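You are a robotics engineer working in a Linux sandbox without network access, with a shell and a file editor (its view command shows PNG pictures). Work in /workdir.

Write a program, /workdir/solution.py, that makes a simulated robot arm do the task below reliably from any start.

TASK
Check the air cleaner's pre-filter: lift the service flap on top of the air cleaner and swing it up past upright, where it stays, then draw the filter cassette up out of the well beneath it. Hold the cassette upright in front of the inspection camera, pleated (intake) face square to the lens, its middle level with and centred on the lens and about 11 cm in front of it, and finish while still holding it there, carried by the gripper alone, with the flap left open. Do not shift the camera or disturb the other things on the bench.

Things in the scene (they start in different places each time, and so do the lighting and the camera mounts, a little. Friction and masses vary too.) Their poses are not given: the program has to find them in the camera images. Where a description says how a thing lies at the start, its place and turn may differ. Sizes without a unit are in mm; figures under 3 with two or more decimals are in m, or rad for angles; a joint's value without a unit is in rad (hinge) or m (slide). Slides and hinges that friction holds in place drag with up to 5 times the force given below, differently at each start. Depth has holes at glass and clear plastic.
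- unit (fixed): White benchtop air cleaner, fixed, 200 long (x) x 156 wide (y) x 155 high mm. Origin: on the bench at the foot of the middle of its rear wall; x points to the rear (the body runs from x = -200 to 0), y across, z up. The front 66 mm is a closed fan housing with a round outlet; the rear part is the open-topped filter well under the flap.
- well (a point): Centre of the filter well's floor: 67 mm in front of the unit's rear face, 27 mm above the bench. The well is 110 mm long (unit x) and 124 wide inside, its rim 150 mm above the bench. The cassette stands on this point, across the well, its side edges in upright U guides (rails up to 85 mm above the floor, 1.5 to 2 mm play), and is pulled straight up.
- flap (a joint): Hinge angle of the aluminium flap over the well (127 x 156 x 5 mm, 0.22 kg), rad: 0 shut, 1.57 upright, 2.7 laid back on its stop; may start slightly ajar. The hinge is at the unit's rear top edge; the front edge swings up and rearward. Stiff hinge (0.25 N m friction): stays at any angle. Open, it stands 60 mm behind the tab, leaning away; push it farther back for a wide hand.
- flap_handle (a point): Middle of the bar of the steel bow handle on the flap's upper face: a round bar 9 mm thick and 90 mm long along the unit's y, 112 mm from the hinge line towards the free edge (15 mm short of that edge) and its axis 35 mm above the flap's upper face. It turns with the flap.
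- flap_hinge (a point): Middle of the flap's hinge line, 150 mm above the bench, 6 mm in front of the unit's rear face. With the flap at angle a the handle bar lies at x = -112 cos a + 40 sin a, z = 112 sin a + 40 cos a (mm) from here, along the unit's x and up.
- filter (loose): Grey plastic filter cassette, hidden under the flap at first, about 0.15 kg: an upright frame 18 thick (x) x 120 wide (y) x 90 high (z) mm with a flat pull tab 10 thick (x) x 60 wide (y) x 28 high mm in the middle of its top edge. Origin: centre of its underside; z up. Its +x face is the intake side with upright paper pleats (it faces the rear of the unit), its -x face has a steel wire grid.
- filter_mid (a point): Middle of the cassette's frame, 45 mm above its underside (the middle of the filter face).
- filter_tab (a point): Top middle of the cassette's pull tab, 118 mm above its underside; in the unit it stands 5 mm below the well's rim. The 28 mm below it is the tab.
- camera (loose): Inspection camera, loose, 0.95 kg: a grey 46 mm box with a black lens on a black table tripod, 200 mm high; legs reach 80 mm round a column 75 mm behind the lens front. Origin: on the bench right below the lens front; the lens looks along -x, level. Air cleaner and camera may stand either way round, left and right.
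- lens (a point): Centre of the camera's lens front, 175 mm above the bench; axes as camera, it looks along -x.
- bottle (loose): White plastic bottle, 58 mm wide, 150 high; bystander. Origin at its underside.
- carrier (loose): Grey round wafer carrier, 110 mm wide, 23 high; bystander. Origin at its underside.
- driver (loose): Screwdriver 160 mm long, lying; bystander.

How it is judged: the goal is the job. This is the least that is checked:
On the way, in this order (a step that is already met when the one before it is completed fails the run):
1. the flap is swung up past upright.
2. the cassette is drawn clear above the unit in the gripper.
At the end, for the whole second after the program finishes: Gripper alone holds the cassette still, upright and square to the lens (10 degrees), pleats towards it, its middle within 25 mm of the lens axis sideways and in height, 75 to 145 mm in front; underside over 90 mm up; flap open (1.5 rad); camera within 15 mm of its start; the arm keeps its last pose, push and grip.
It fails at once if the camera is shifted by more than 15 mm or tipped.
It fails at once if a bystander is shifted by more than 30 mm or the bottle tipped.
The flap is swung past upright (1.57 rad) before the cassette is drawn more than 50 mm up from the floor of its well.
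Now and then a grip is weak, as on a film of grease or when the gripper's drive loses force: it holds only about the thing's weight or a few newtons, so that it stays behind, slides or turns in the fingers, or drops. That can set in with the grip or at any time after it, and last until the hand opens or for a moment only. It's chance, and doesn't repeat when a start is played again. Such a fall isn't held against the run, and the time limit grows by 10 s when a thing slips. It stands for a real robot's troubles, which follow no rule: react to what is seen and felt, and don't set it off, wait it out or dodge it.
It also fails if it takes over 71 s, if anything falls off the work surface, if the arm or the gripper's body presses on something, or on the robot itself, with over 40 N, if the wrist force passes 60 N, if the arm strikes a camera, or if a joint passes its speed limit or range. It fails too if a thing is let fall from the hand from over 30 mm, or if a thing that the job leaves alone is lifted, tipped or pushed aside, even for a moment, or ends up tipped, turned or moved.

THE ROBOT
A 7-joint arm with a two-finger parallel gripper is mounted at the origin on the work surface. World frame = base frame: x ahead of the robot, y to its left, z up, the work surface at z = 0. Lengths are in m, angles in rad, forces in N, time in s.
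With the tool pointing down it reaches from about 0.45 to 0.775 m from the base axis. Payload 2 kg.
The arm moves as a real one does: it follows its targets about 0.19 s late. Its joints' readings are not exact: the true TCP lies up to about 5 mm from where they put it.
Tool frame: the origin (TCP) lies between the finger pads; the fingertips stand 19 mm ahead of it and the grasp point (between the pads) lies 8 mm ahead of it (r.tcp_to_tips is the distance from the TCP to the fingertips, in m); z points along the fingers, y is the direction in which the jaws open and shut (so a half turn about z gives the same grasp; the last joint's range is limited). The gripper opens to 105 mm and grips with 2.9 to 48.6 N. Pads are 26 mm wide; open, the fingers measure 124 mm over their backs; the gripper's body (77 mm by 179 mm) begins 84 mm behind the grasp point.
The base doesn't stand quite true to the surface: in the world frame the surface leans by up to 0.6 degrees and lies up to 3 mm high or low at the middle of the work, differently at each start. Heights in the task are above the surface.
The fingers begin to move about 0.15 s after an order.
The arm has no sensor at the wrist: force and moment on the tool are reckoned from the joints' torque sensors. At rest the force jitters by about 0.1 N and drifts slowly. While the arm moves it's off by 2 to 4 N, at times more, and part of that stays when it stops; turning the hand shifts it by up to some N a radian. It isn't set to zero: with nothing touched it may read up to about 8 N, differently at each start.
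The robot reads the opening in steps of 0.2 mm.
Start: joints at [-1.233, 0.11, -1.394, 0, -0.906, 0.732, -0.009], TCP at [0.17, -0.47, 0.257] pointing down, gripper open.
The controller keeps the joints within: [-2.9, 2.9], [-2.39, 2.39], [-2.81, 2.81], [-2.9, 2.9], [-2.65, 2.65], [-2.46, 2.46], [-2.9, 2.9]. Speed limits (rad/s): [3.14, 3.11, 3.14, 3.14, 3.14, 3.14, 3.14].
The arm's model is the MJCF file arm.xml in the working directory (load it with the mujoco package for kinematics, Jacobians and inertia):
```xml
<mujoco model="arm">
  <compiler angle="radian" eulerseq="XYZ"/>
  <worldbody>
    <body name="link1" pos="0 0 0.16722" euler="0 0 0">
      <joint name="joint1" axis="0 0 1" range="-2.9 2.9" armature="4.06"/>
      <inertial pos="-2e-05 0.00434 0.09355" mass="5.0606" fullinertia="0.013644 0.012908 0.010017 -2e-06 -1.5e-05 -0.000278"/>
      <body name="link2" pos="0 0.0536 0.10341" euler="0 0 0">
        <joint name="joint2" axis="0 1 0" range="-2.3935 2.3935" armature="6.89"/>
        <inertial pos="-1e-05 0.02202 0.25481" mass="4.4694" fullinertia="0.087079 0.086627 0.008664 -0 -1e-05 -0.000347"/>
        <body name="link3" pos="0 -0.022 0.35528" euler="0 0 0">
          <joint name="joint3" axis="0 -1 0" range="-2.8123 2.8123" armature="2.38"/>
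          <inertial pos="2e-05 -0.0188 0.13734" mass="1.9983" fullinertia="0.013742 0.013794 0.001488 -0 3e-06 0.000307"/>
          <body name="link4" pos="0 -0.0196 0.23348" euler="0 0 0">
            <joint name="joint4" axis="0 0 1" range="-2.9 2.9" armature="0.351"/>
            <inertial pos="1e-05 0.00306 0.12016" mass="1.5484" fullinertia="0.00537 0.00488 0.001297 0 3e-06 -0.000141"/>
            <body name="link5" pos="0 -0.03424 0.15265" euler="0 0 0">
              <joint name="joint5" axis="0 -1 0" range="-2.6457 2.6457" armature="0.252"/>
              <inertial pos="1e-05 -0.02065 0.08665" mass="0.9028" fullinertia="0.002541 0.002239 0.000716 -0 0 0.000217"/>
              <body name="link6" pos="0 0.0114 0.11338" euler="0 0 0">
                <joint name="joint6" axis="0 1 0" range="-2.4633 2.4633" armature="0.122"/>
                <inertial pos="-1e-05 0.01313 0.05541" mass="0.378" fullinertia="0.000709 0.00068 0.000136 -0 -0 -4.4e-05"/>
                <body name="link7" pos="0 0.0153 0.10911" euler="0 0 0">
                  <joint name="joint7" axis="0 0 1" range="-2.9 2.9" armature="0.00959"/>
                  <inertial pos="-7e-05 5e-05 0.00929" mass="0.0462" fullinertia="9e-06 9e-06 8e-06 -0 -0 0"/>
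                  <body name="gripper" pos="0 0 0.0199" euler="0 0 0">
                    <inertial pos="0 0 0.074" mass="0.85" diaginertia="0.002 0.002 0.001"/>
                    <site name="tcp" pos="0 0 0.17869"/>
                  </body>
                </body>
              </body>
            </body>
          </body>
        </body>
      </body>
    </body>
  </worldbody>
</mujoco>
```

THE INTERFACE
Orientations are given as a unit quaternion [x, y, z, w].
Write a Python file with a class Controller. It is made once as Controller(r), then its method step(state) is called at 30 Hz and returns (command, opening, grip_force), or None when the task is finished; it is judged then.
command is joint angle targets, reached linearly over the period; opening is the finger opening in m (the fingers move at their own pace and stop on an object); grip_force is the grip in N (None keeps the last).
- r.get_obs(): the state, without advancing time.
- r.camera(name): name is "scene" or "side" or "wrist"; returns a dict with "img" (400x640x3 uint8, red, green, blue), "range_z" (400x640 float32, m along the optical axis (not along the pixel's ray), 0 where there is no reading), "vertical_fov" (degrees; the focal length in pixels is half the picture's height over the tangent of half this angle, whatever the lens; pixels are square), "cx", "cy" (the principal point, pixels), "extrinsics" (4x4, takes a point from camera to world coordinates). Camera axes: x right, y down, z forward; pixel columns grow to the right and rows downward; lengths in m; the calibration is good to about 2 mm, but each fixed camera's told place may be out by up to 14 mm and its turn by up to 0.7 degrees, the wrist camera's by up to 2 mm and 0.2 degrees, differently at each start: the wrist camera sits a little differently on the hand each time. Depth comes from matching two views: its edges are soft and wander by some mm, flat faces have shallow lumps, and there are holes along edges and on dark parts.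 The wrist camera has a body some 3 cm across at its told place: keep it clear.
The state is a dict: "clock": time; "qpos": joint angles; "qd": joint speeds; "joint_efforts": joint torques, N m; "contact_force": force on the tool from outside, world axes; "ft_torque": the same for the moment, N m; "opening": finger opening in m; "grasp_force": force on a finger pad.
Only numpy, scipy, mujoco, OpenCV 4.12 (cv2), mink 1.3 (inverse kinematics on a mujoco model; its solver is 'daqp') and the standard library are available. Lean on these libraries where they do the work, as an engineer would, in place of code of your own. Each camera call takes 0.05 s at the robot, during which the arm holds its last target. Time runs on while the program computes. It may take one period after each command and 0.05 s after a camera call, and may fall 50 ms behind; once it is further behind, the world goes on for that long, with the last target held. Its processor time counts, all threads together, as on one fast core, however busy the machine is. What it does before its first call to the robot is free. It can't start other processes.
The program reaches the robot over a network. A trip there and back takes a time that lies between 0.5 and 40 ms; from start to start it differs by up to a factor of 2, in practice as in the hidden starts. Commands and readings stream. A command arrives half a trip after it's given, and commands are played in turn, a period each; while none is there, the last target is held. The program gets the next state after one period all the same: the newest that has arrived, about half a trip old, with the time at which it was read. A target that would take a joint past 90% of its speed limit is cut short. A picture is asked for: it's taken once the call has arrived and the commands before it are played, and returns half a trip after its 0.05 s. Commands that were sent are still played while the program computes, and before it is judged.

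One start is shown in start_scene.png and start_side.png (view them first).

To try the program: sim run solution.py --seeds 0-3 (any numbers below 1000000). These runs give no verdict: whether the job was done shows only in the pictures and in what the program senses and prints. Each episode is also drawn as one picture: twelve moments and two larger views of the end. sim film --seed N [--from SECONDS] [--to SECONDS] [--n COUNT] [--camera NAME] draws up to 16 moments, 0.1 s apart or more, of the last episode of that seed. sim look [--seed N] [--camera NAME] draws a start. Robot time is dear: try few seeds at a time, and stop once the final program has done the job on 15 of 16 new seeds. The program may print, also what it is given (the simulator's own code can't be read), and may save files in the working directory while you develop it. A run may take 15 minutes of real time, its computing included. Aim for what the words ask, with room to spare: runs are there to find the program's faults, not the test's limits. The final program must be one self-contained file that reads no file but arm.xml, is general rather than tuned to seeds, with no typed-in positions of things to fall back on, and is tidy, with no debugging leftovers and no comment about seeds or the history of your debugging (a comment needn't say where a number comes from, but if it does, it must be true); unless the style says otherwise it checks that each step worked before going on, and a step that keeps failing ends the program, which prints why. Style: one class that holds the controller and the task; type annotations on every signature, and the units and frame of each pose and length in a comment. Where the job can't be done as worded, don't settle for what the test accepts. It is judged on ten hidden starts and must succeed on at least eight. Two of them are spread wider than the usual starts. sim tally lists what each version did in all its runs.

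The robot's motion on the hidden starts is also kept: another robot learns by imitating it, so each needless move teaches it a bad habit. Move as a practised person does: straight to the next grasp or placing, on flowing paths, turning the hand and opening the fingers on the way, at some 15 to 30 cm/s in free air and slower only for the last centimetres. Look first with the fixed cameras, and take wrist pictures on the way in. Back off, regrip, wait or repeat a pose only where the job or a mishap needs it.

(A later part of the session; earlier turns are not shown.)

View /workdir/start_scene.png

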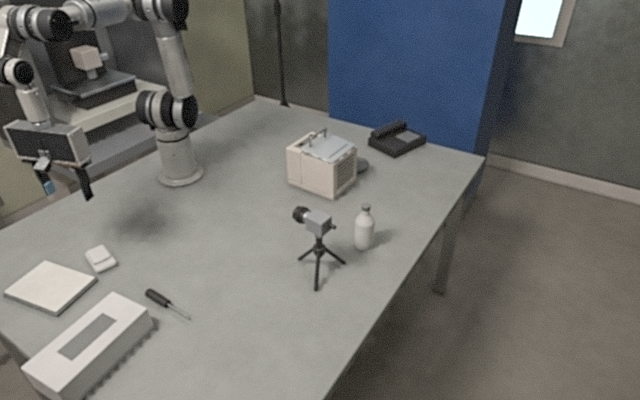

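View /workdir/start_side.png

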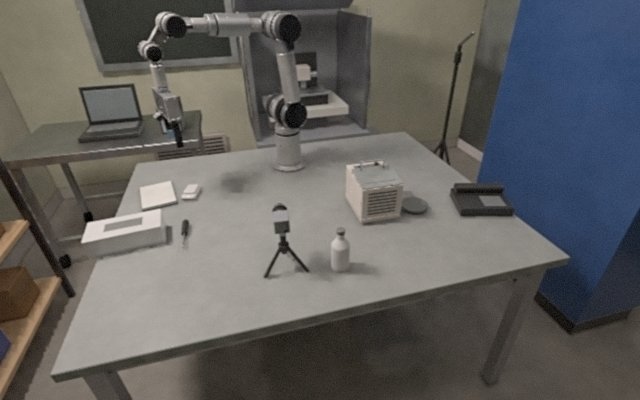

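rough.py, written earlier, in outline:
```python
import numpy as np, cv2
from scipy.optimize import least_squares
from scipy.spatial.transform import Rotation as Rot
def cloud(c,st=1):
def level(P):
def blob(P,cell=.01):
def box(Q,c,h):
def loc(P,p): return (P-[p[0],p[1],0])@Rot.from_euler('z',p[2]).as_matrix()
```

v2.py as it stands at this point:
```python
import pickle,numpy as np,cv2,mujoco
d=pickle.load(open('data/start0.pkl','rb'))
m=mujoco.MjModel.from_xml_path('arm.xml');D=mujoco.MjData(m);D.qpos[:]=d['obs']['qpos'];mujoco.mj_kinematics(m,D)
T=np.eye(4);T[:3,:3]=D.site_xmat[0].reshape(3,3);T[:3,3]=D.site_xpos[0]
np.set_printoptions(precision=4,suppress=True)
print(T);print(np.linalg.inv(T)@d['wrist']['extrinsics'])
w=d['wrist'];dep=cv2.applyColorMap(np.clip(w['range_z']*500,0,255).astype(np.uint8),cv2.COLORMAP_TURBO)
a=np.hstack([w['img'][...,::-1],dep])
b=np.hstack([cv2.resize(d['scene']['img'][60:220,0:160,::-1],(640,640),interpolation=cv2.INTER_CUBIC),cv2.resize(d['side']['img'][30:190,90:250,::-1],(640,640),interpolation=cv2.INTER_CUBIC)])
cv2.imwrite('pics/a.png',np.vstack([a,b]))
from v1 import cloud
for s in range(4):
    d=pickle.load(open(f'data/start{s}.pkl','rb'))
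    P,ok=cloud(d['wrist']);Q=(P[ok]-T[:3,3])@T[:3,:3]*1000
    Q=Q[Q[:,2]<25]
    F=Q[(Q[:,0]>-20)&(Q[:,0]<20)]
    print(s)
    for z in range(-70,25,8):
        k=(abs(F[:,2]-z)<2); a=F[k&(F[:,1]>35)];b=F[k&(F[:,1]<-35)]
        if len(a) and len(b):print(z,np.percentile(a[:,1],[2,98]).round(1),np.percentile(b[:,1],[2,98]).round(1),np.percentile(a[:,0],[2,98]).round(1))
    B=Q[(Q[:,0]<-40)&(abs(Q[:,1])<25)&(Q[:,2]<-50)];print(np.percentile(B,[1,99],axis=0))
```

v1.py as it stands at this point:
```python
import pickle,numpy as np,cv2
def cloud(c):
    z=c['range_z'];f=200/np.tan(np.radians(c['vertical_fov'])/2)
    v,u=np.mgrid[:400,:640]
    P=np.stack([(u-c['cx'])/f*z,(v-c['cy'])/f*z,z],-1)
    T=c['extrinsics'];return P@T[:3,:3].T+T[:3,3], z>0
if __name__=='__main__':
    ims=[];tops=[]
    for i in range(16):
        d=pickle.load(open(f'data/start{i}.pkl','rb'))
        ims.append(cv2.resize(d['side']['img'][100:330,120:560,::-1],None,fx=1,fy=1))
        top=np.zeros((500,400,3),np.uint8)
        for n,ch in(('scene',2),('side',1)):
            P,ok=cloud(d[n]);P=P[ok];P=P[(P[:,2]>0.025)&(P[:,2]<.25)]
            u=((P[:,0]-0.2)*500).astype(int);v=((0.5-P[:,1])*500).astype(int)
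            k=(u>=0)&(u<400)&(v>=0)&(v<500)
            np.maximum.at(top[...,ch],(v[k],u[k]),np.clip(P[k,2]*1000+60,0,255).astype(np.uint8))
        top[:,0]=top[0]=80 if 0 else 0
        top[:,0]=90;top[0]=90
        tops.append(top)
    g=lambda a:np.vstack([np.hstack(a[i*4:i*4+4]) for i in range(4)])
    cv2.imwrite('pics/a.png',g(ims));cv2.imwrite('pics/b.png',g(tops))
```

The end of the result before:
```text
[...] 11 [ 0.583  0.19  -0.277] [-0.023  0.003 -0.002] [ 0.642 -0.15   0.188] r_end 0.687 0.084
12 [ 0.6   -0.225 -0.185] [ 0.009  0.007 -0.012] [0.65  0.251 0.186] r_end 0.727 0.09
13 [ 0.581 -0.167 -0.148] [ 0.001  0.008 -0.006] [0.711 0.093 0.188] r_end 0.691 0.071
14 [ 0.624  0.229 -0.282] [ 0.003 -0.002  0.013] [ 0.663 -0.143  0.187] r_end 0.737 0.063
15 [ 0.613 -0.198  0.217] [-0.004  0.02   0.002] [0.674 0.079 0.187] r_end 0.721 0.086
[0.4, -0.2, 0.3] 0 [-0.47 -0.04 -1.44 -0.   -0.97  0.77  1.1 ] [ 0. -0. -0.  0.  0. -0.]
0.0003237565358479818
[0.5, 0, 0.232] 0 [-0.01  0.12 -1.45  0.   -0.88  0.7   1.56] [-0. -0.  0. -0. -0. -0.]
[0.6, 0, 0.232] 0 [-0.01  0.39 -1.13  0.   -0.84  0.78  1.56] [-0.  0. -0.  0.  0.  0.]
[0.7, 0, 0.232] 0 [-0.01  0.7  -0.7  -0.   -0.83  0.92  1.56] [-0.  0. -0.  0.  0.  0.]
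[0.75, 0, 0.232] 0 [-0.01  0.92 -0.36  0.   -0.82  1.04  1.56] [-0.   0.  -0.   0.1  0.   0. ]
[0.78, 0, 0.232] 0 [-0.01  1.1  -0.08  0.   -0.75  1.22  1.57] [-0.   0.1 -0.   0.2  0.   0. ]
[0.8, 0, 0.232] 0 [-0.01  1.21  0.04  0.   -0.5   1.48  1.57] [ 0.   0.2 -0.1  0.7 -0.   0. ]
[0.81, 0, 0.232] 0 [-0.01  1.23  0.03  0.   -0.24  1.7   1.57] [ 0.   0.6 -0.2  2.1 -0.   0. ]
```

```bash
cd /workdir; cat rough.py | sed '/^if __name__/,$d' > grab2.py; cat >> grab2.py <<'E'
import mujoco,mink,pickle,time
DOWN=np.array([[0,1,0],[1,0,0],[0,0,-1.]])
class Controller:
    def __init__(s,r):
        s.m=mujoco.MjModel.from_xml_path('arm.xml');s.c=mink.Configuration(s.m);s.r=r
        s.d={n:r.camera(n) for n in('scene','side','wrist')};s.u,s.cam,_=rough(s.d)
        q0=r.get_obs()['qpos'];s.c.update(q0)
        s.ft=mink.FrameTask('tcp','site',1.,.3,lm_damping=1e-3);s.pt=mink.PostureTask(s.m,cost=[0,0,0,.02,.003,.003,0]);s.pt.set_target(q0)
        T=s.c.get_transform_frame_to_world('tcp','site').as_matrix();s.p=T[:3,3].copy();s.yaw=Rot.from_matrix(T[:3,:3]@DOWN.T).as_rotvec()[2]
        s.g=s.run();s.pics=[];s.log=[];s.op=.03
    def go(s,p,yaw,T,shots=()):
        p0,y0=s.p.copy(),s.yaw;n=int(T*30)
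        for i in range(1,n+1):
            t=i/n;a=t*t*(3-2*t);s.p=p0+(np.array(p)-p0)*a;s.yaw=y0+(yaw-y0)*a
            yield
            if i in [int(x*n) for x in shots]: s.snap()
    def snap(s):
        c=s.r.camera('wrist');c['obs']=s.r.get_obs();s.pics.append(c)
    def run(s):
        u=s.u;h=np.array([u[0]-.11*np.cos(u[2]),u[1]-.11*np.sin(u[2])-.06,.33])
        yield from s.go(h,u[2],2.5,(.7,.85))
        yield from s.go(h,u[2],.6,(1,))
        yield from s.go(h+[0,.06,-.08],u[2],.8)
        yield from s.go(s.p,u[2],.6,(1,))
        s.op=.01
        yield from s.go(s.p+[0,0,.06],u[2],.5)
        yield from s.go([s.cam[0]-.16,s.cam[1],.28],0,2.2,(.6,.75,.9))
        yield from s.go(s.p,0,.6,(1,))
        pickle.dump((s.d,s.pics,s.log),open(f'data/w{time.time():.2f}.pkl','wb'))
    def step(s,st):
        try: next(s.g)
        except StopIteration: return None
        T=np.eye(4);T[:3,:3]=Rot.from_euler('z',s.yaw).as_matrix()@DOWN;T[:3,3]=s.p
        s.ft.set_target(mink.SE3.from_matrix(T))
        for i in range(3): s.c.integrate_inplace(mink.solve_ik(s.c,[s.ft,s.pt],1.,'daqp',damping=1e-3),1.)
        s.log.append((st,s.c.q.copy()))
        return s.c.q.copy(),s.op,20
E
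sim run grab2.py --seeds 6-7; cd data; i=6; for f in $(ls w1*| sort); do mv $f way$i.pkl; i=$((i+1)); done; cd ..; cat > v3.py <<'E'
import pickle,numpy as np,cv2,sys
rows=[]
for s in (6,7):
    d,pics,log=pickle.load(open(f'data/way{s}.pkl','rb'))
    r=[]
    for k in (0,2,3,5,7):
        w=pics[k];r.append(np.vstack([w['img'][...,::-1],cv2.applyColorMap(np.clip(w['range_z']*450,0,255).astype(np.uint8),cv2.COLORMAP_TURBO)]))
    rows.append(np.hstack(r))
a=np.vstack(rows);cv2.imwrite('pics/a.png',a[:,:1920]);cv2.imwrite('pics/b.png',a[:,1920:])
E
python v3.py
```

View /workdir/pics/a.png

View /workdir/pics/b.png

```text
seed 6: ran (9.67 s)
  peaks (forces smoothed over 0.04 s; joint_speed as a share of its limit): {'wrist_N': 0.99, 'joint_speed': 0.43}
seed 7: ran (9.67 s)
  peaks (forces smoothed over 0.04 s; joint_speed as a share of its limit): {'wrist_N': 1.04, 'joint_speed': 0.26}
seed 6 drawn, picture: /workdir/pics/film_20_6.png
seed 7 drawn, picture: /workdir/pics/film_20_7.png
2 run
```

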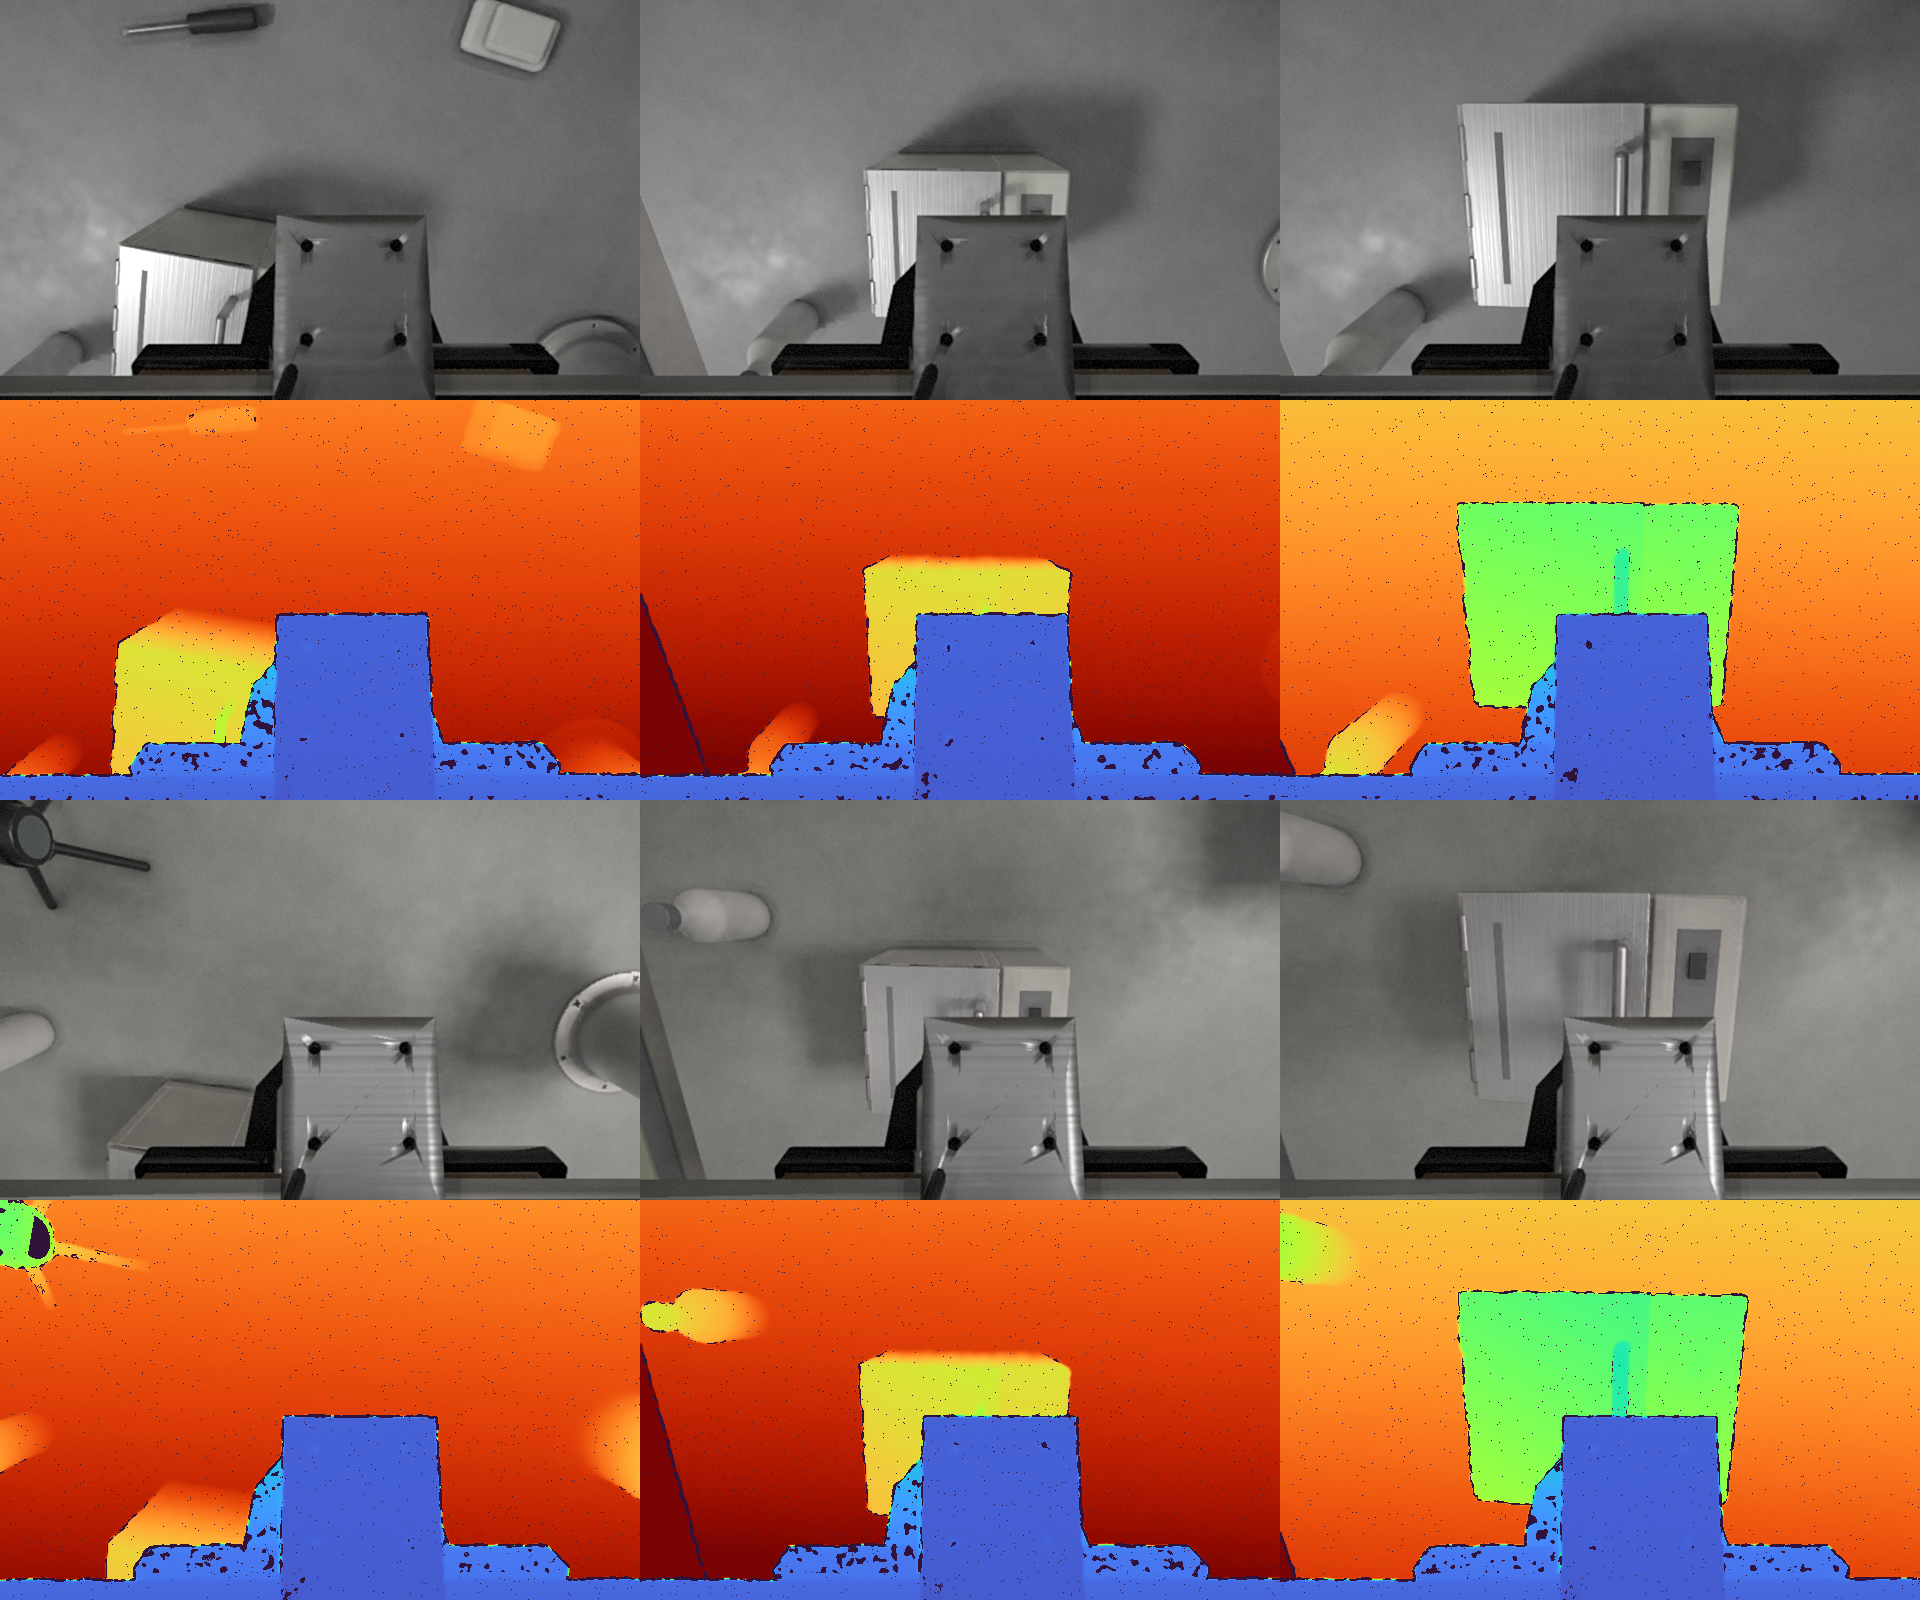

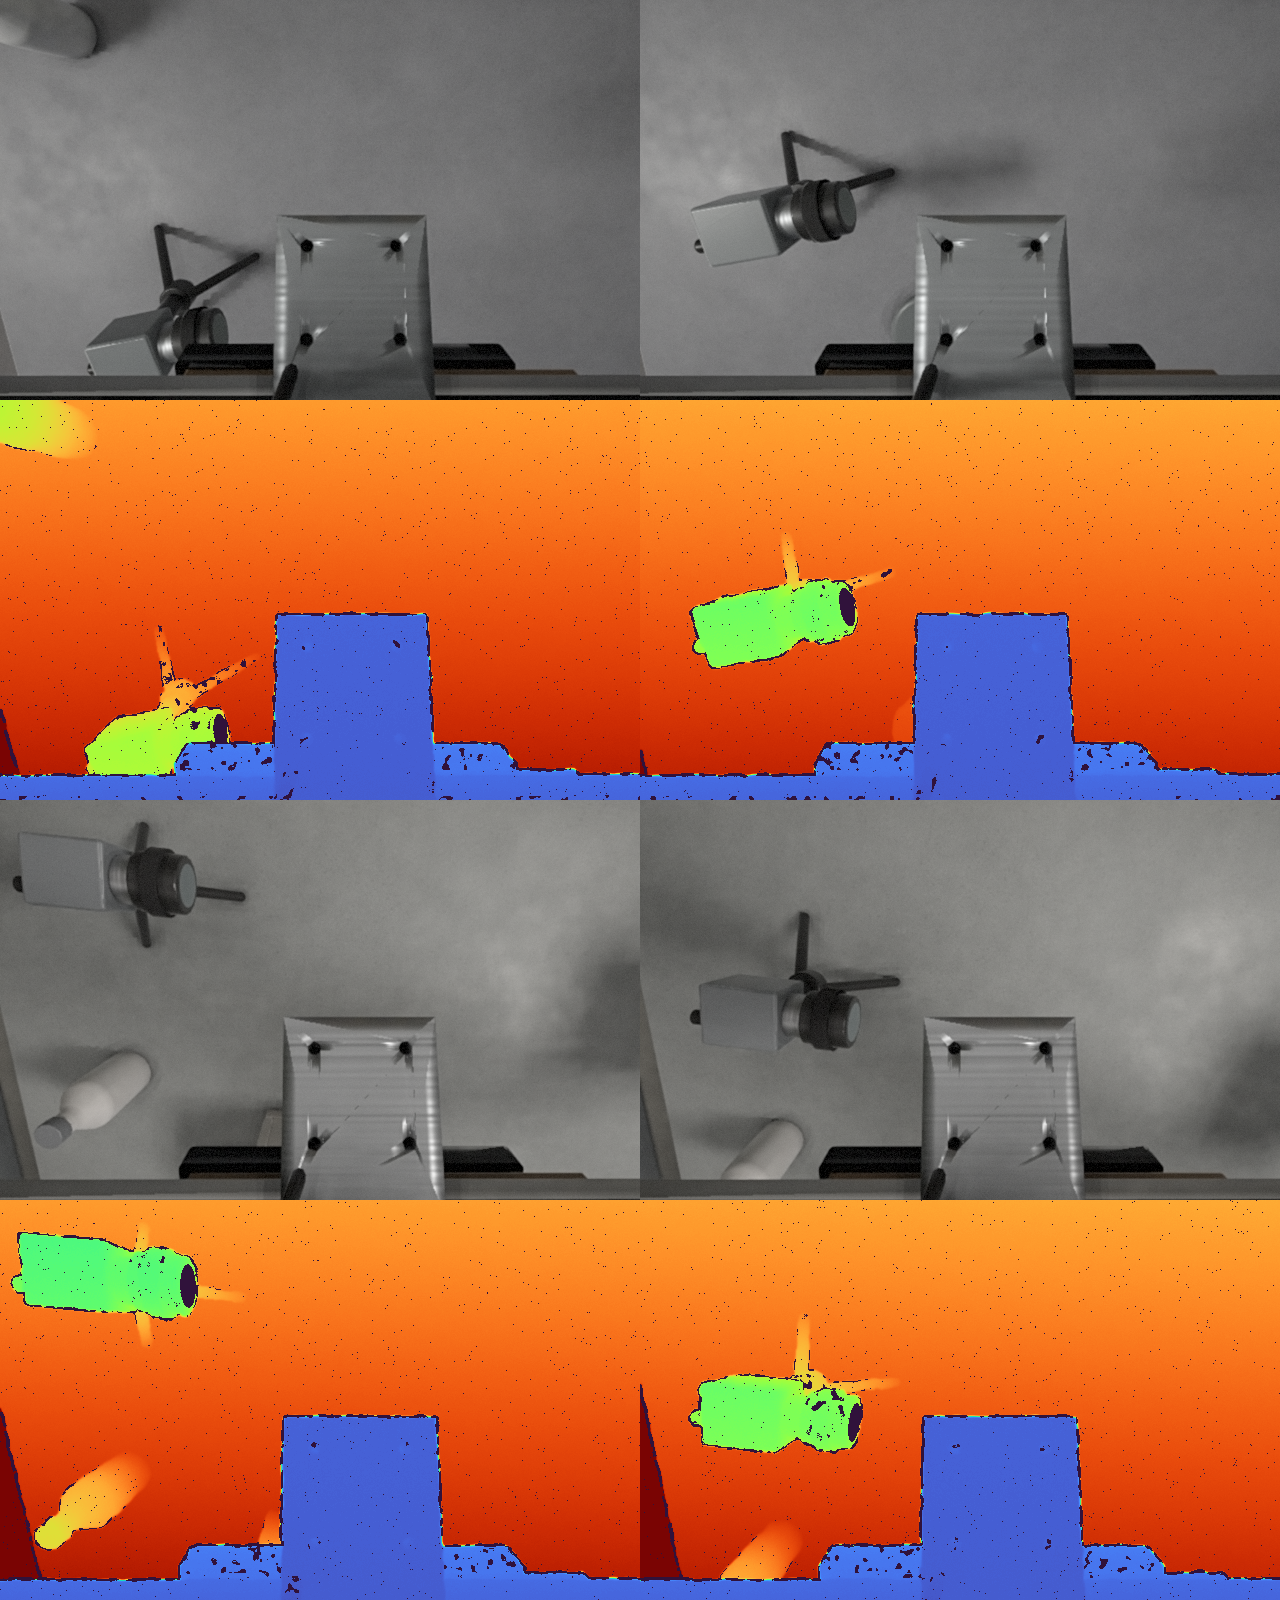

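```bash
cd /workdir; mv data/way6.pkl data/t; mv data/way7.pkl data/way6.pkl; mv data/t data/way7.pkl; cat > pl.py <<'E'
import numpy as np,cv2
def scat(sets,xr,yr,sc=4000,grid=.01):
    W=int((xr[1]-xr[0])*sc);H=int((yr[1]-yr[0])*sc);im=np.full((H,W,3),255,np.uint8)
    for g in np.arange(np.ceil(xr[0]/grid),xr[1]/grid):
        u=int((g*grid-xr[0])*sc);cv2.line(im,(u,0),(u,H),(225,)*3 if g%5 else (170,)*3)
        if g%5==0:cv2.putText(im,'%d'%round(g*grid*1000),(u+2,12),0,.4,(0,0,0))
    for g in np.arange(np.ceil(yr[0]/grid),yr[1]/grid):
        v=int((yr[1]-g*grid)*sc);cv2.line(im,(0,v),(W,v),(225,)*3 if g%5 else (170,)*3)
        if g%5==0:cv2.putText(im,'%d'%round(g*grid*1000),(2,v-2),0,.4,(0,0,0))
    for P,c in sets:
        u=((P[:,0]-xr[0])*sc).astype(int);v=((yr[1]-P[:,1])*sc).astype(int);k=(u>=0)&(u<W)&(v>=0)&(v<H);im[v[k],u[k]]=c if np.ndim(c)==1 else c[k]
    return im
COL=[(255,0,0),(0,0,255),(0,150,0),(0,0,0),(200,0,200),(0,150,200)]
E
cat > v4.py <<'E'
import pickle
from rough import *;from pl import *
rows=[]
for s in (6,7):
    d,pics,log=pickle.load(open(f'data/way{s}.pkl','rb'));u,c,_=rough(d)
    U=[loc(cloud(pics[k]),u) for k in (1,2,3)];U=[P[(P[:,2]>.1)&(P[:,2]<.21)&(abs(P[:,1])<.1)] for P in U]
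    a=scat([(P[P[:,2]>.148],COL[i]) for i,P in enumerate(U)],(-.22,.02),(-.1,.1),3500)
    b=scat([(P[:,[0,2]],COL[i]) for i,P in enumerate(U)],(-.22,.02),(.13,.21),3500)
    C=[cloud(pics[k]) for k in (5,6,7)];C=[P[(P[:,2]>.14)&(P[:,2]<.21)&(np.linalg.norm(P[:,:2]-c[:2],axis=1)<.09)] for P in C]
    m=C[2][C[2][:,2]>.175][:,:2];w,V=np.linalg.eigh(np.cov(m.T));yaw=np.arctan(V[1,1]/V[0,1]);p=[*m.mean(0),yaw];print(p,c)
    C=[loc(P,p) for P in C]
    e=scat([(P[P[:,2]>.17],COL[i]) for i,P in enumerate(C)],(-.12,.12),(-.1,.1),3500)
    f=scat([(P[:,[0,2]],COL[i]) for i,P in enumerate(C)],(-.12,.12),(.13,.21),3500)
    rows.append(np.hstack([np.vstack([a,b]),np.vstack([e,f])]))
cv2.imwrite('pics/a.png',np.vstack(rows))
E
python v4.py
```

View /workdir/pics/a.png

```text
[np.float64(0.6765655833300959), np.float64(-0.17792389947423057), np.float64(-0.08737461858911902)] [ 0.69490372 -0.17748778  0.18877009]
[np.float64(0.6322247273332621), np.float64(0.2604970405472463), np.float64(0.21477617823784945)] [0.64823199 0.25639698 0.18520877]
```

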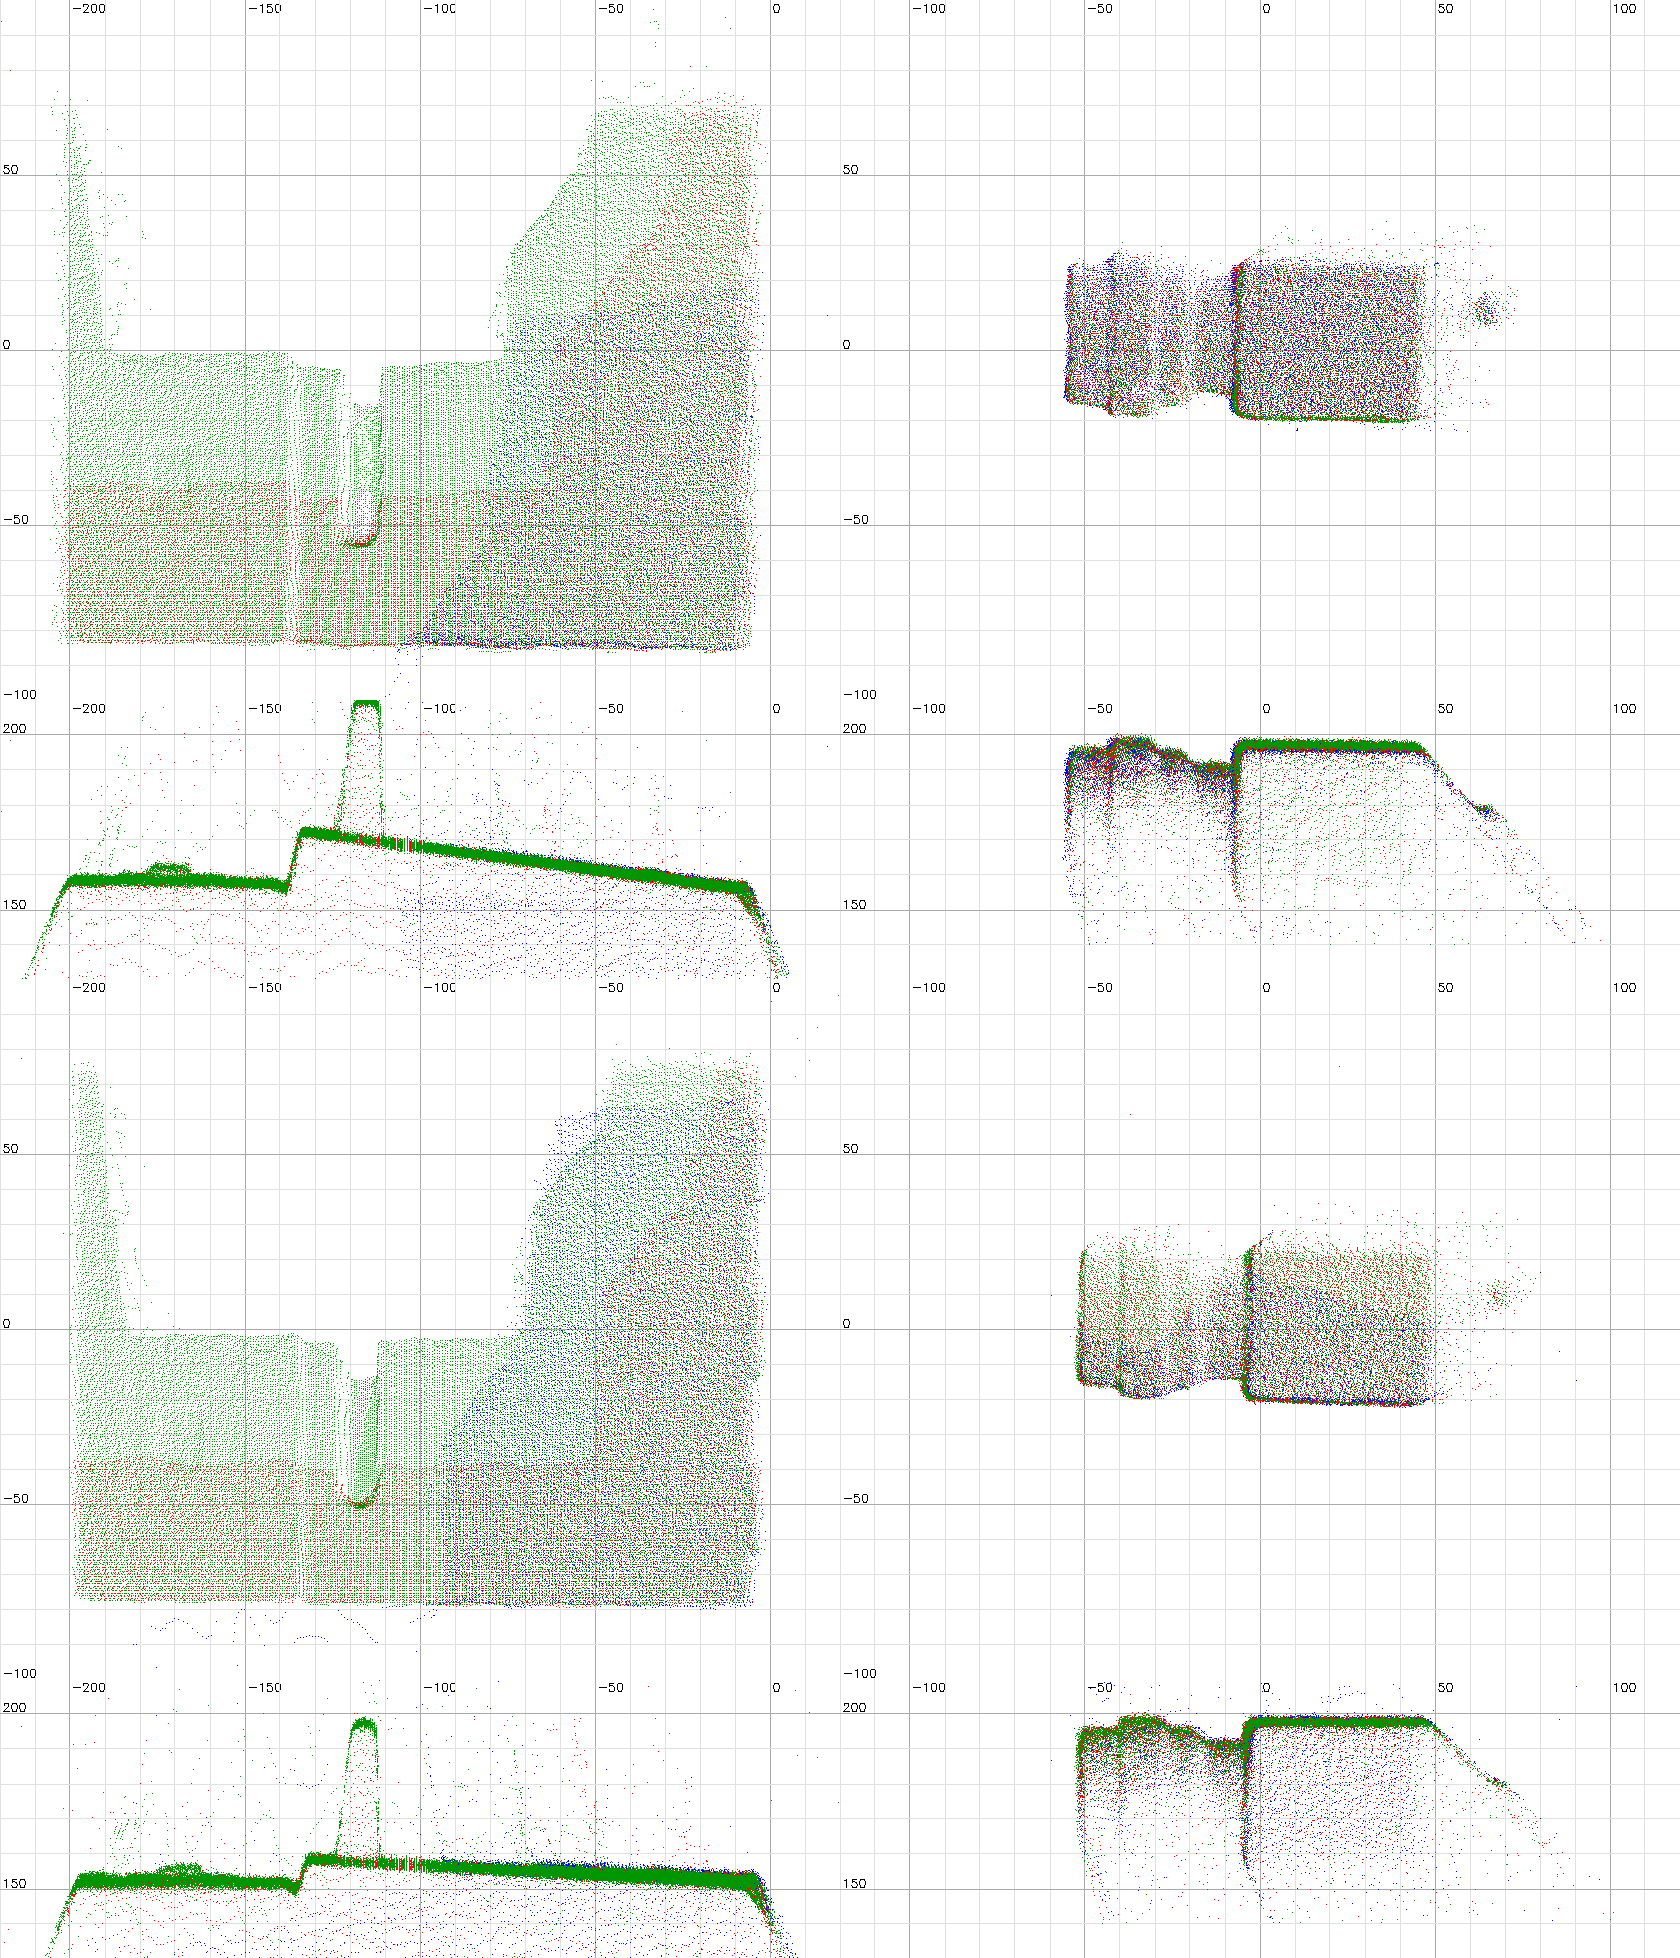

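```bash
cd /workdir; cat > v5.py <<'E'
import pickle,numpy as np,mujoco
np.set_printoptions(precision=1,suppress=True,linewidth=200)
m=mujoco.MjModel.from_xml_path('arm.xml');D=mujoco.MjData(m)
def fk(q): D.qpos[:]=q;mujoco.mj_kinematics(m,D);return D.site_xpos[0].copy()
d,pics,log=pickle.load(open('data/way6.pkl','rb'))
for st,q in log[40:150]:
    v=(fk(st['qpos']+st['qd']*1e-3)-fk(st['qpos']))*1e6
    print('%.3f'%st['clock'],fk(q)*1000,(fk(st['qpos'])-fk(q))*1000,'v %.0f'%np.linalg.norm(v),st['contact_force'])
print([(l[0]['clock'],l[0]['opening']) for l in log[:30:2]])
print([p['obs']['clock'] for p in pics])
E
python v5.py
```

```text
1.492 [ 360.1 -120.8  298.5] [-38.6 -80.   -8.2] v 415 [-2.9  5.1  1.3]
1.525 [ 366.6 -108.7  300. ] [-39.  -79.8  -8.9] v 416 [-1.9  4.1  1.2]
1.558 [373.2 -96.7 301.4] [-39.8 -79.2 -10.1] v 415 [-2.   4.9 -0.1]
1.592 [379.7 -84.7 302.8] [-40.7 -78.5 -10.8] v 415 [-1.1  3.8  1. ]
1.625 [386.1 -72.9 304.3] [-41.5 -77.8 -10.8] v 415 [-1.1  4.2 -0.1]
1.658 [392.5 -61.2 305.7] [-42.1 -77.2 -10.4] v 411 [-0.3  2.8 -0.4]
1.692 [398.8 -49.6 307. ] [-42.5 -76.5  -9.9] v 410 [-1.   3.2 -0.9]
1.725 [405.  -38.3 308.4] [-42.4 -75.9  -9.5] v 409 [-1.8  3.9 -0.9]
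1.758 [411.1 -27.1 309.7] [-42.  -75.3  -9.2] v 406 [-2.7  3.3 -0.7]
1.792 [417.1 -16.1 311. ] [-41.5 -74.5  -9. ] v 403 [-2.9  4.1 -1.5]
1.825 [423.   -5.3 312.3] [-41.  -73.7  -8.8] v 399 [-2.8  4.6  0. ]
1.858 [428.7   5.3 313.6] [-40.5 -72.7  -8.7] v 395 [-2.4  4.3 -0.3]
1.892 [434.3  15.6 314.8] [-39.9 -71.5  -8.5] v 389 [-2.   4.7  0. ]
1.975 [439.8  25.6 316. ] [-30.6 -54.3  -6.5] v 334 [-1.1  5.1  0.7]
2.008 [445.1  35.3 317.2] [-31.1 -54.8  -6.7] v 293 [-0.5  3.6 -0.4]
2.042 [450.2  44.8 318.3] [-32.1 -55.9  -6.9] v 274 [-1.6  4.6 -0. ]
2.075 [455.2  53.9 319.4] [-33.  -56.9  -7.1] v 276 [-2.2  3.3  0.1]
2.108 [460.   62.6 320.4] [-33.5 -57.4  -7.1] v 284 [-2.2  5.1 -0.2]
2.142 [464.5  71.1 321.4] [-33.5 -57.4  -6.9] v 296 [-1.8  5.9  0.4]
2.175 [468.9  79.1 322.4] [-33.1 -56.8  -6.7] v 301 [-2.   4.4  0.2]
2.208 [473.1  86.7 323.3] [-32.4 -55.7  -6.4] v 303 [-2.5  4.6 -0. ]
2.242 [477.   94.  324.2] [-31.5 -54.1  -6.2] v 301 [-2.1  4.5 -0.2]
2.275 [480.7 100.8 325. ] [-30.4 -52.3  -5.9] v 296 [-1.6  4.   0.5]
2.308 [484.2 107.1 325.7] [-29.2 -50.1  -5.6] v 289 [-1.5  4.4  0.3]
2.392 [487.4 113.  326.4] [-21.7 -36.3  -4.1] v 239 [-1.4  5.1  0.3]
2.425 [490.4 118.5 327.1] [-21.2 -35.2  -4.2] v 203 [-1.2  4.8  0.2]
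2.458 [493.  123.4 327.7] [-21.  -34.5  -4.3] v 184 [-0.6  4.4  0.2]
2.492 [495.4 127.8 328.2] [-20.8 -33.5  -4.2] v 177 [-0.6  3.2 -0.3]
2.525 [497.6 131.7 328.7] [-20.2 -32.2  -4. ] v 179 [0.4 3.6 0.3]
2.558 [499.4 135.  329.1] [-19.2 -30.3  -3.6] v 177 [-0.1  4.   0.5]
2.592 [500.9 137.8 329.4] [-17.9 -28.   -3.2] v 173 [-0.5  4.5 -0.1]
2.625 [502.1 140.  329.7] [-16.4 -25.3  -2.8] v 164 [-0.5  4.6  0.6]
2.658 [502.9 141.5 329.8] [-14.7 -22.2  -2.5] v 152 [0.3 4.7 0.9]
2.692 [503.4 142.5 330. ] [-12.9 -18.9  -2.1] v 139 [-0.2  5.5  1.3]
2.725 [503.6 142.8 330. ] [-11.  -15.4  -1.7] v 124 [-0.9  4.7  1.4]
2.758 [503.6 142.8 330. ] [ -9.  -12.   -1.3] v 112 [-1.2  3.9  1.2]
2.792 [503.6 142.8 330. ] [-7.2 -9.1 -0.9] v 96 [-1.   3.9  0.4]
2.825 [503.6 142.8 330. ] [-5.6 -6.7 -0.6] v 78 [-0.7  3.4  0.2]
2.858 [503.6 142.8 330. ] [-4.2 -4.9 -0.4] v 62 [-0.3  3.7  0.3]
2.892 [503.6 142.8 330. ] [-3.1 -3.5 -0.3] v 49 [-0.3  3.7  0.4]
2.925 [503.6 142.8 330. ] [-2.1 -2.5 -0.1] v 38 [-0.3  3.9  1. ]
2.958 [503.6 142.8 330. ] [-1.3 -1.7  0. ] v 28 [-0.1  3.6  0.7]
2.992 [503.6 142.8 330. ] [-0.6 -1.2  0.2] v 22 [0.1 3.5 1.1]
3.025 [503.6 142.8 330. ] [-0.1 -0.9  0.4] v 18 [0.1 3.7 0.7]
3.058 [503.6 142.8 330. ] [ 0.1 -0.7  0.5] v 5 [0.4 3.9 0.9]
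3.092 [503.6 142.8 330. ] [-0.1 -0.7  0.5] v 12 [0.3 3.6 0.5]
3.125 [503.6 142.8 330. ] [-0.5 -0.7  0.5] v 13 [0.4 3.5 0.9]
3.158 [503.6 142.8 330. ] [-0.7 -0.7  0.4] v 3 [0.1 3.6 0.9]
3.192 [503.6 142.8 330. ] [-0.6 -0.6  0.4] v 6 [0.4 3.6 0.8]
3.225 [503.6 142.8 330. ] [-0.4 -0.5  0.4] v 4 [0.5 3.7 1. ]
3.258 [503.6 142.8 330. ] [-0.4 -0.4  0.3] v 4 [0.6 3.7 0.8]
3.292 [503.6 142.8 330. ] [-0.3 -0.4  0.3] v 2 [0.6 3.5 0.8]
3.325 [503.6 142.8 330. ] [-0.3 -0.3  0.2] v 2 [0.6 3.5 0.8]
3.358 [503.6 143.1 329.6] [-0.2 -0.6  0.6] v 2 [0.6 3.3 0.8]
3.450 [503.6 144.  328.4] [-0.1 -1.3  1.7] v 2 [0.7 3.3 0.7]
3.483 [503.6 145.4 326.6] [-0.1 -2.7  3.5] v 1 [0.8 3.4 0.9]
3.517 [503.6 147.3 324.1] [-0.1 -4.5  5.9] v 7 [0.8 3.2 0.9]
3.550 [503.6 149.5 321. ] [ 0.  -6.5  8.8] v 13 [0.8 3.1 0.8]
3.583 [503.6 152.2 317.5] [ 0.2 -8.7 12.1] v 22 [0.5 3.  0.9]
3.617 [503.6 155.2 313.6] [  0.7 -10.9  15.7] v 36 [0.3 2.7 0.7]
3.650 [503.6 158.4 309.3] [  1.4 -12.9  19.6] v 51 [0.1 2.4 0.5]
3.683 [503.6 161.8 304.7] [  2.  -14.8  23.3] v 66 [-0.1  2.6  1.3]
3.717 [503.6 165.4 299.9] [  2.2 -16.5  26.2] v 92 [-0.5  3.6  1.8]
3.750 [503.6 169.1 295. ] [  2.  -18.2  28.3] v 120 [-0.9  2.8  1.5]
3.783 [503.6 172.8 290. ] [  1.4 -19.6  29.6] v 143 [-0.7  3.   1.1]
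3.817 [503.6 176.6 285. ] [  0.6 -20.8  30.3] v 161 [-0.1  2.7  0.7]
3.850 [503.6 180.3 280.1] [ -0.2 -21.7  30.5] v 170 [-1.   3.  -0.9]
3.883 [503.6 183.8 275.3] [ -0.6 -22.1  30.5] v 177 [-1.3  3.8 -0.5]
3.917 [503.6 187.3 270.7] [ -0.5 -22.1  30.2] v 180 [-1.   5.  -0.5]
3.950 [503.6 190.5 266.4] [ -0.5 -21.8  29.5] v 183 [-0.1  5.2 -1.3]
3.983 [503.6 193.4 262.5] [ -0.4 -21.2  28.6] v 183 [-1.  5. -1.]
4.017 [503.6 196.1 259. ] [ -0.4 -20.3  27.2] v 180 [-1.   4.6  0.1]
4.050 [503.6 198.4 255.9] [ -0.4 -19.   25.5] v 176 [-0.4  4.7  0.9]
4.083 [503.6 200.2 253.4] [ -0.4 -17.5  23.4] v 169 [-0.8  4.3  1. ]
4.117 [503.6 201.6 251.6] [ -0.4 -15.6  20.8] v 160 [-0.5  4.8  0.9]
4.150 [503.6 202.5 250.4] [ -0.4 -13.4  17.9] v 148 [-0.5  3.6  0.8]
4.183 [503.6 202.8 250. ] [ -0.5 -10.9  14.5] v 134 [-0.4  3.9  0.3]
4.217 [503.6 202.8 250. ] [-0.5 -8.4 11.1] v 118 [0.1 4.1 0.2]
4.250 [503.6 202.8 250. ] [-0.6 -6.3  8.2] v 98 [-0.   4.1  0.3]
4.283 [503.6 202.8 250. ] [-0.6 -4.6  5.8] v 78 [-0.7  4.2  0.5]
4.317 [503.6 202.8 250. ] [-0.6 -3.2  4. ] v 57 [-0.7  4.   0.4]
4.350 [503.6 202.8 250. ] [-0.6 -2.3  2.7] v 40 [-0.6  4.1  0.6]
4.383 [503.6 202.8 250. ] [-0.5 -1.6  1.9] v 25 [-0.7  3.8  0.1]
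4.417 [503.6 202.8 250. ] [-0.4 -1.1  1.4] v 16 [-0.7  3.6  0.2]
4.450 [503.6 202.8 250. ] [-0.2 -0.8  1.1] v 12 [-0.5  3.4  0.2]
4.483 [503.6 202.8 250. ] [-0.1 -0.6  0.9] v 8 [-0.6  3.2 -0. ]
4.517 [503.6 202.8 250. ] [ 0.  -0.5  0.8] v 4 [-0.6  3.   0.2]
4.550 [503.6 202.8 250. ] [ 0.1 -0.4  0.8] v 3 [-0.6  3.1  0.3]
4.583 [503.6 202.8 250. ] [ 0.2 -0.3  0.7] v 3 [-0.6  2.9  0.5]
4.617 [503.6 202.8 250. ] [ 0.3 -0.3  0.6] v 3 [-0.8  2.9  0.4]
4.650 [503.6 202.8 250. ] [ 0.3 -0.2  0.6] v 4 [-0.8  2.9  0.4]
4.683 [503.6 202.8 250. ] [ 0.4 -0.2  0.5] v 3 [-0.9  2.8  0.3]
4.717 [503.6 202.8 250. ] [ 0.4 -0.1  0.5] v 4 [-0.9  2.8  0.2]
4.750 [503.6 202.8 250. ] [ 0.5 -0.1  0.4] v 3 [-1.   2.8  0.3]
4.783 [503.6 202.8 250. ] [ 0.5 -0.   0.3] v 3 [-1.   2.7  0.4]
4.817 [503.6 202.8 250.8] [ 0.5  0.  -0.5] v 2 [-1.   2.9  0.3]
4.900 [503.6 202.8 252.9] [ 0.6  0.1 -2.7] v 2 [-1.1  3.   0.2]
4.933 [503.6 202.8 256.2] [ 0.6  0.2 -6.1] v 1 [-1.1  2.9  0.2]
4.967 [503.6 202.8 260.5] [  0.6   0.2 -10.4] v 2 [-1.1  3.   0.2]
5.000 [503.6 202.8 265.6] [  0.6   0.2 -15.4] v 1 [-1.2  2.9  0.2]
5.033 [503.6 202.8 271.1] [  0.6   0.2 -21. ] v 2 [-1.2  2.9  0.1]
5.067 [503.6 202.8 277. ] [  0.5   0.2 -26.5] v 30 [-0.9  3.  -0.9]
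5.100 [503.6 202.8 283. ] [ -0.1  -0.  -31. ] v 67 [-1.   3.  -1.3]
5.133 [503.6 202.8 288.9] [ -0.8  -0.3 -34.2] v 99 [-1.3  3.2 -2.1]
5.167 [503.6 202.8 294.4] [ -0.9  -0.3 -36. ] v 126 [-0.8  2.9 -1.7]
5.200 [503.6 202.8 299.5] [ -0.7  -0.3 -36.4] v 147 [-1.4  3.1 -0.9]
5.233 [503.6 202.8 303.8] [ -0.3  -0.1 -35.5] v 161 [-1.5  2.9 -1. ]
5.267 [503.6 202.8 307.1] [  0.2   0.1 -33.4] v 164 [-1.5  3.7 -0.2]
5.300 [503.6 202.8 309.2] [  0.6   0.3 -30.2] v 160 [-2.2  3.8  0.1]
5.333 [503.6 202.8 310. ] [  0.9   0.4 -25.8] v 152 [-2.3  4.7  0.8]
[(0.1583, 0.105083), (0.225, 0.105083), (0.2917, 0.105083), (0.3583, 0.101355), (0.425, 0.091802), (0.4917, 0.080618), (0.5583, 0.069201), (0.625, 0.057551), (0.6917, 0.046134), (0.7583, 0.035183), (0.825, 0.031222), (0.8917, 0.03029), (0.9583, 0.030057), (1.025, 0.030057), (1.0917, 0.030057)]
[1.9417, 2.3583, 3.4167, 4.8667, 6.7167, 7.1, 7.4917, 8.375]
```

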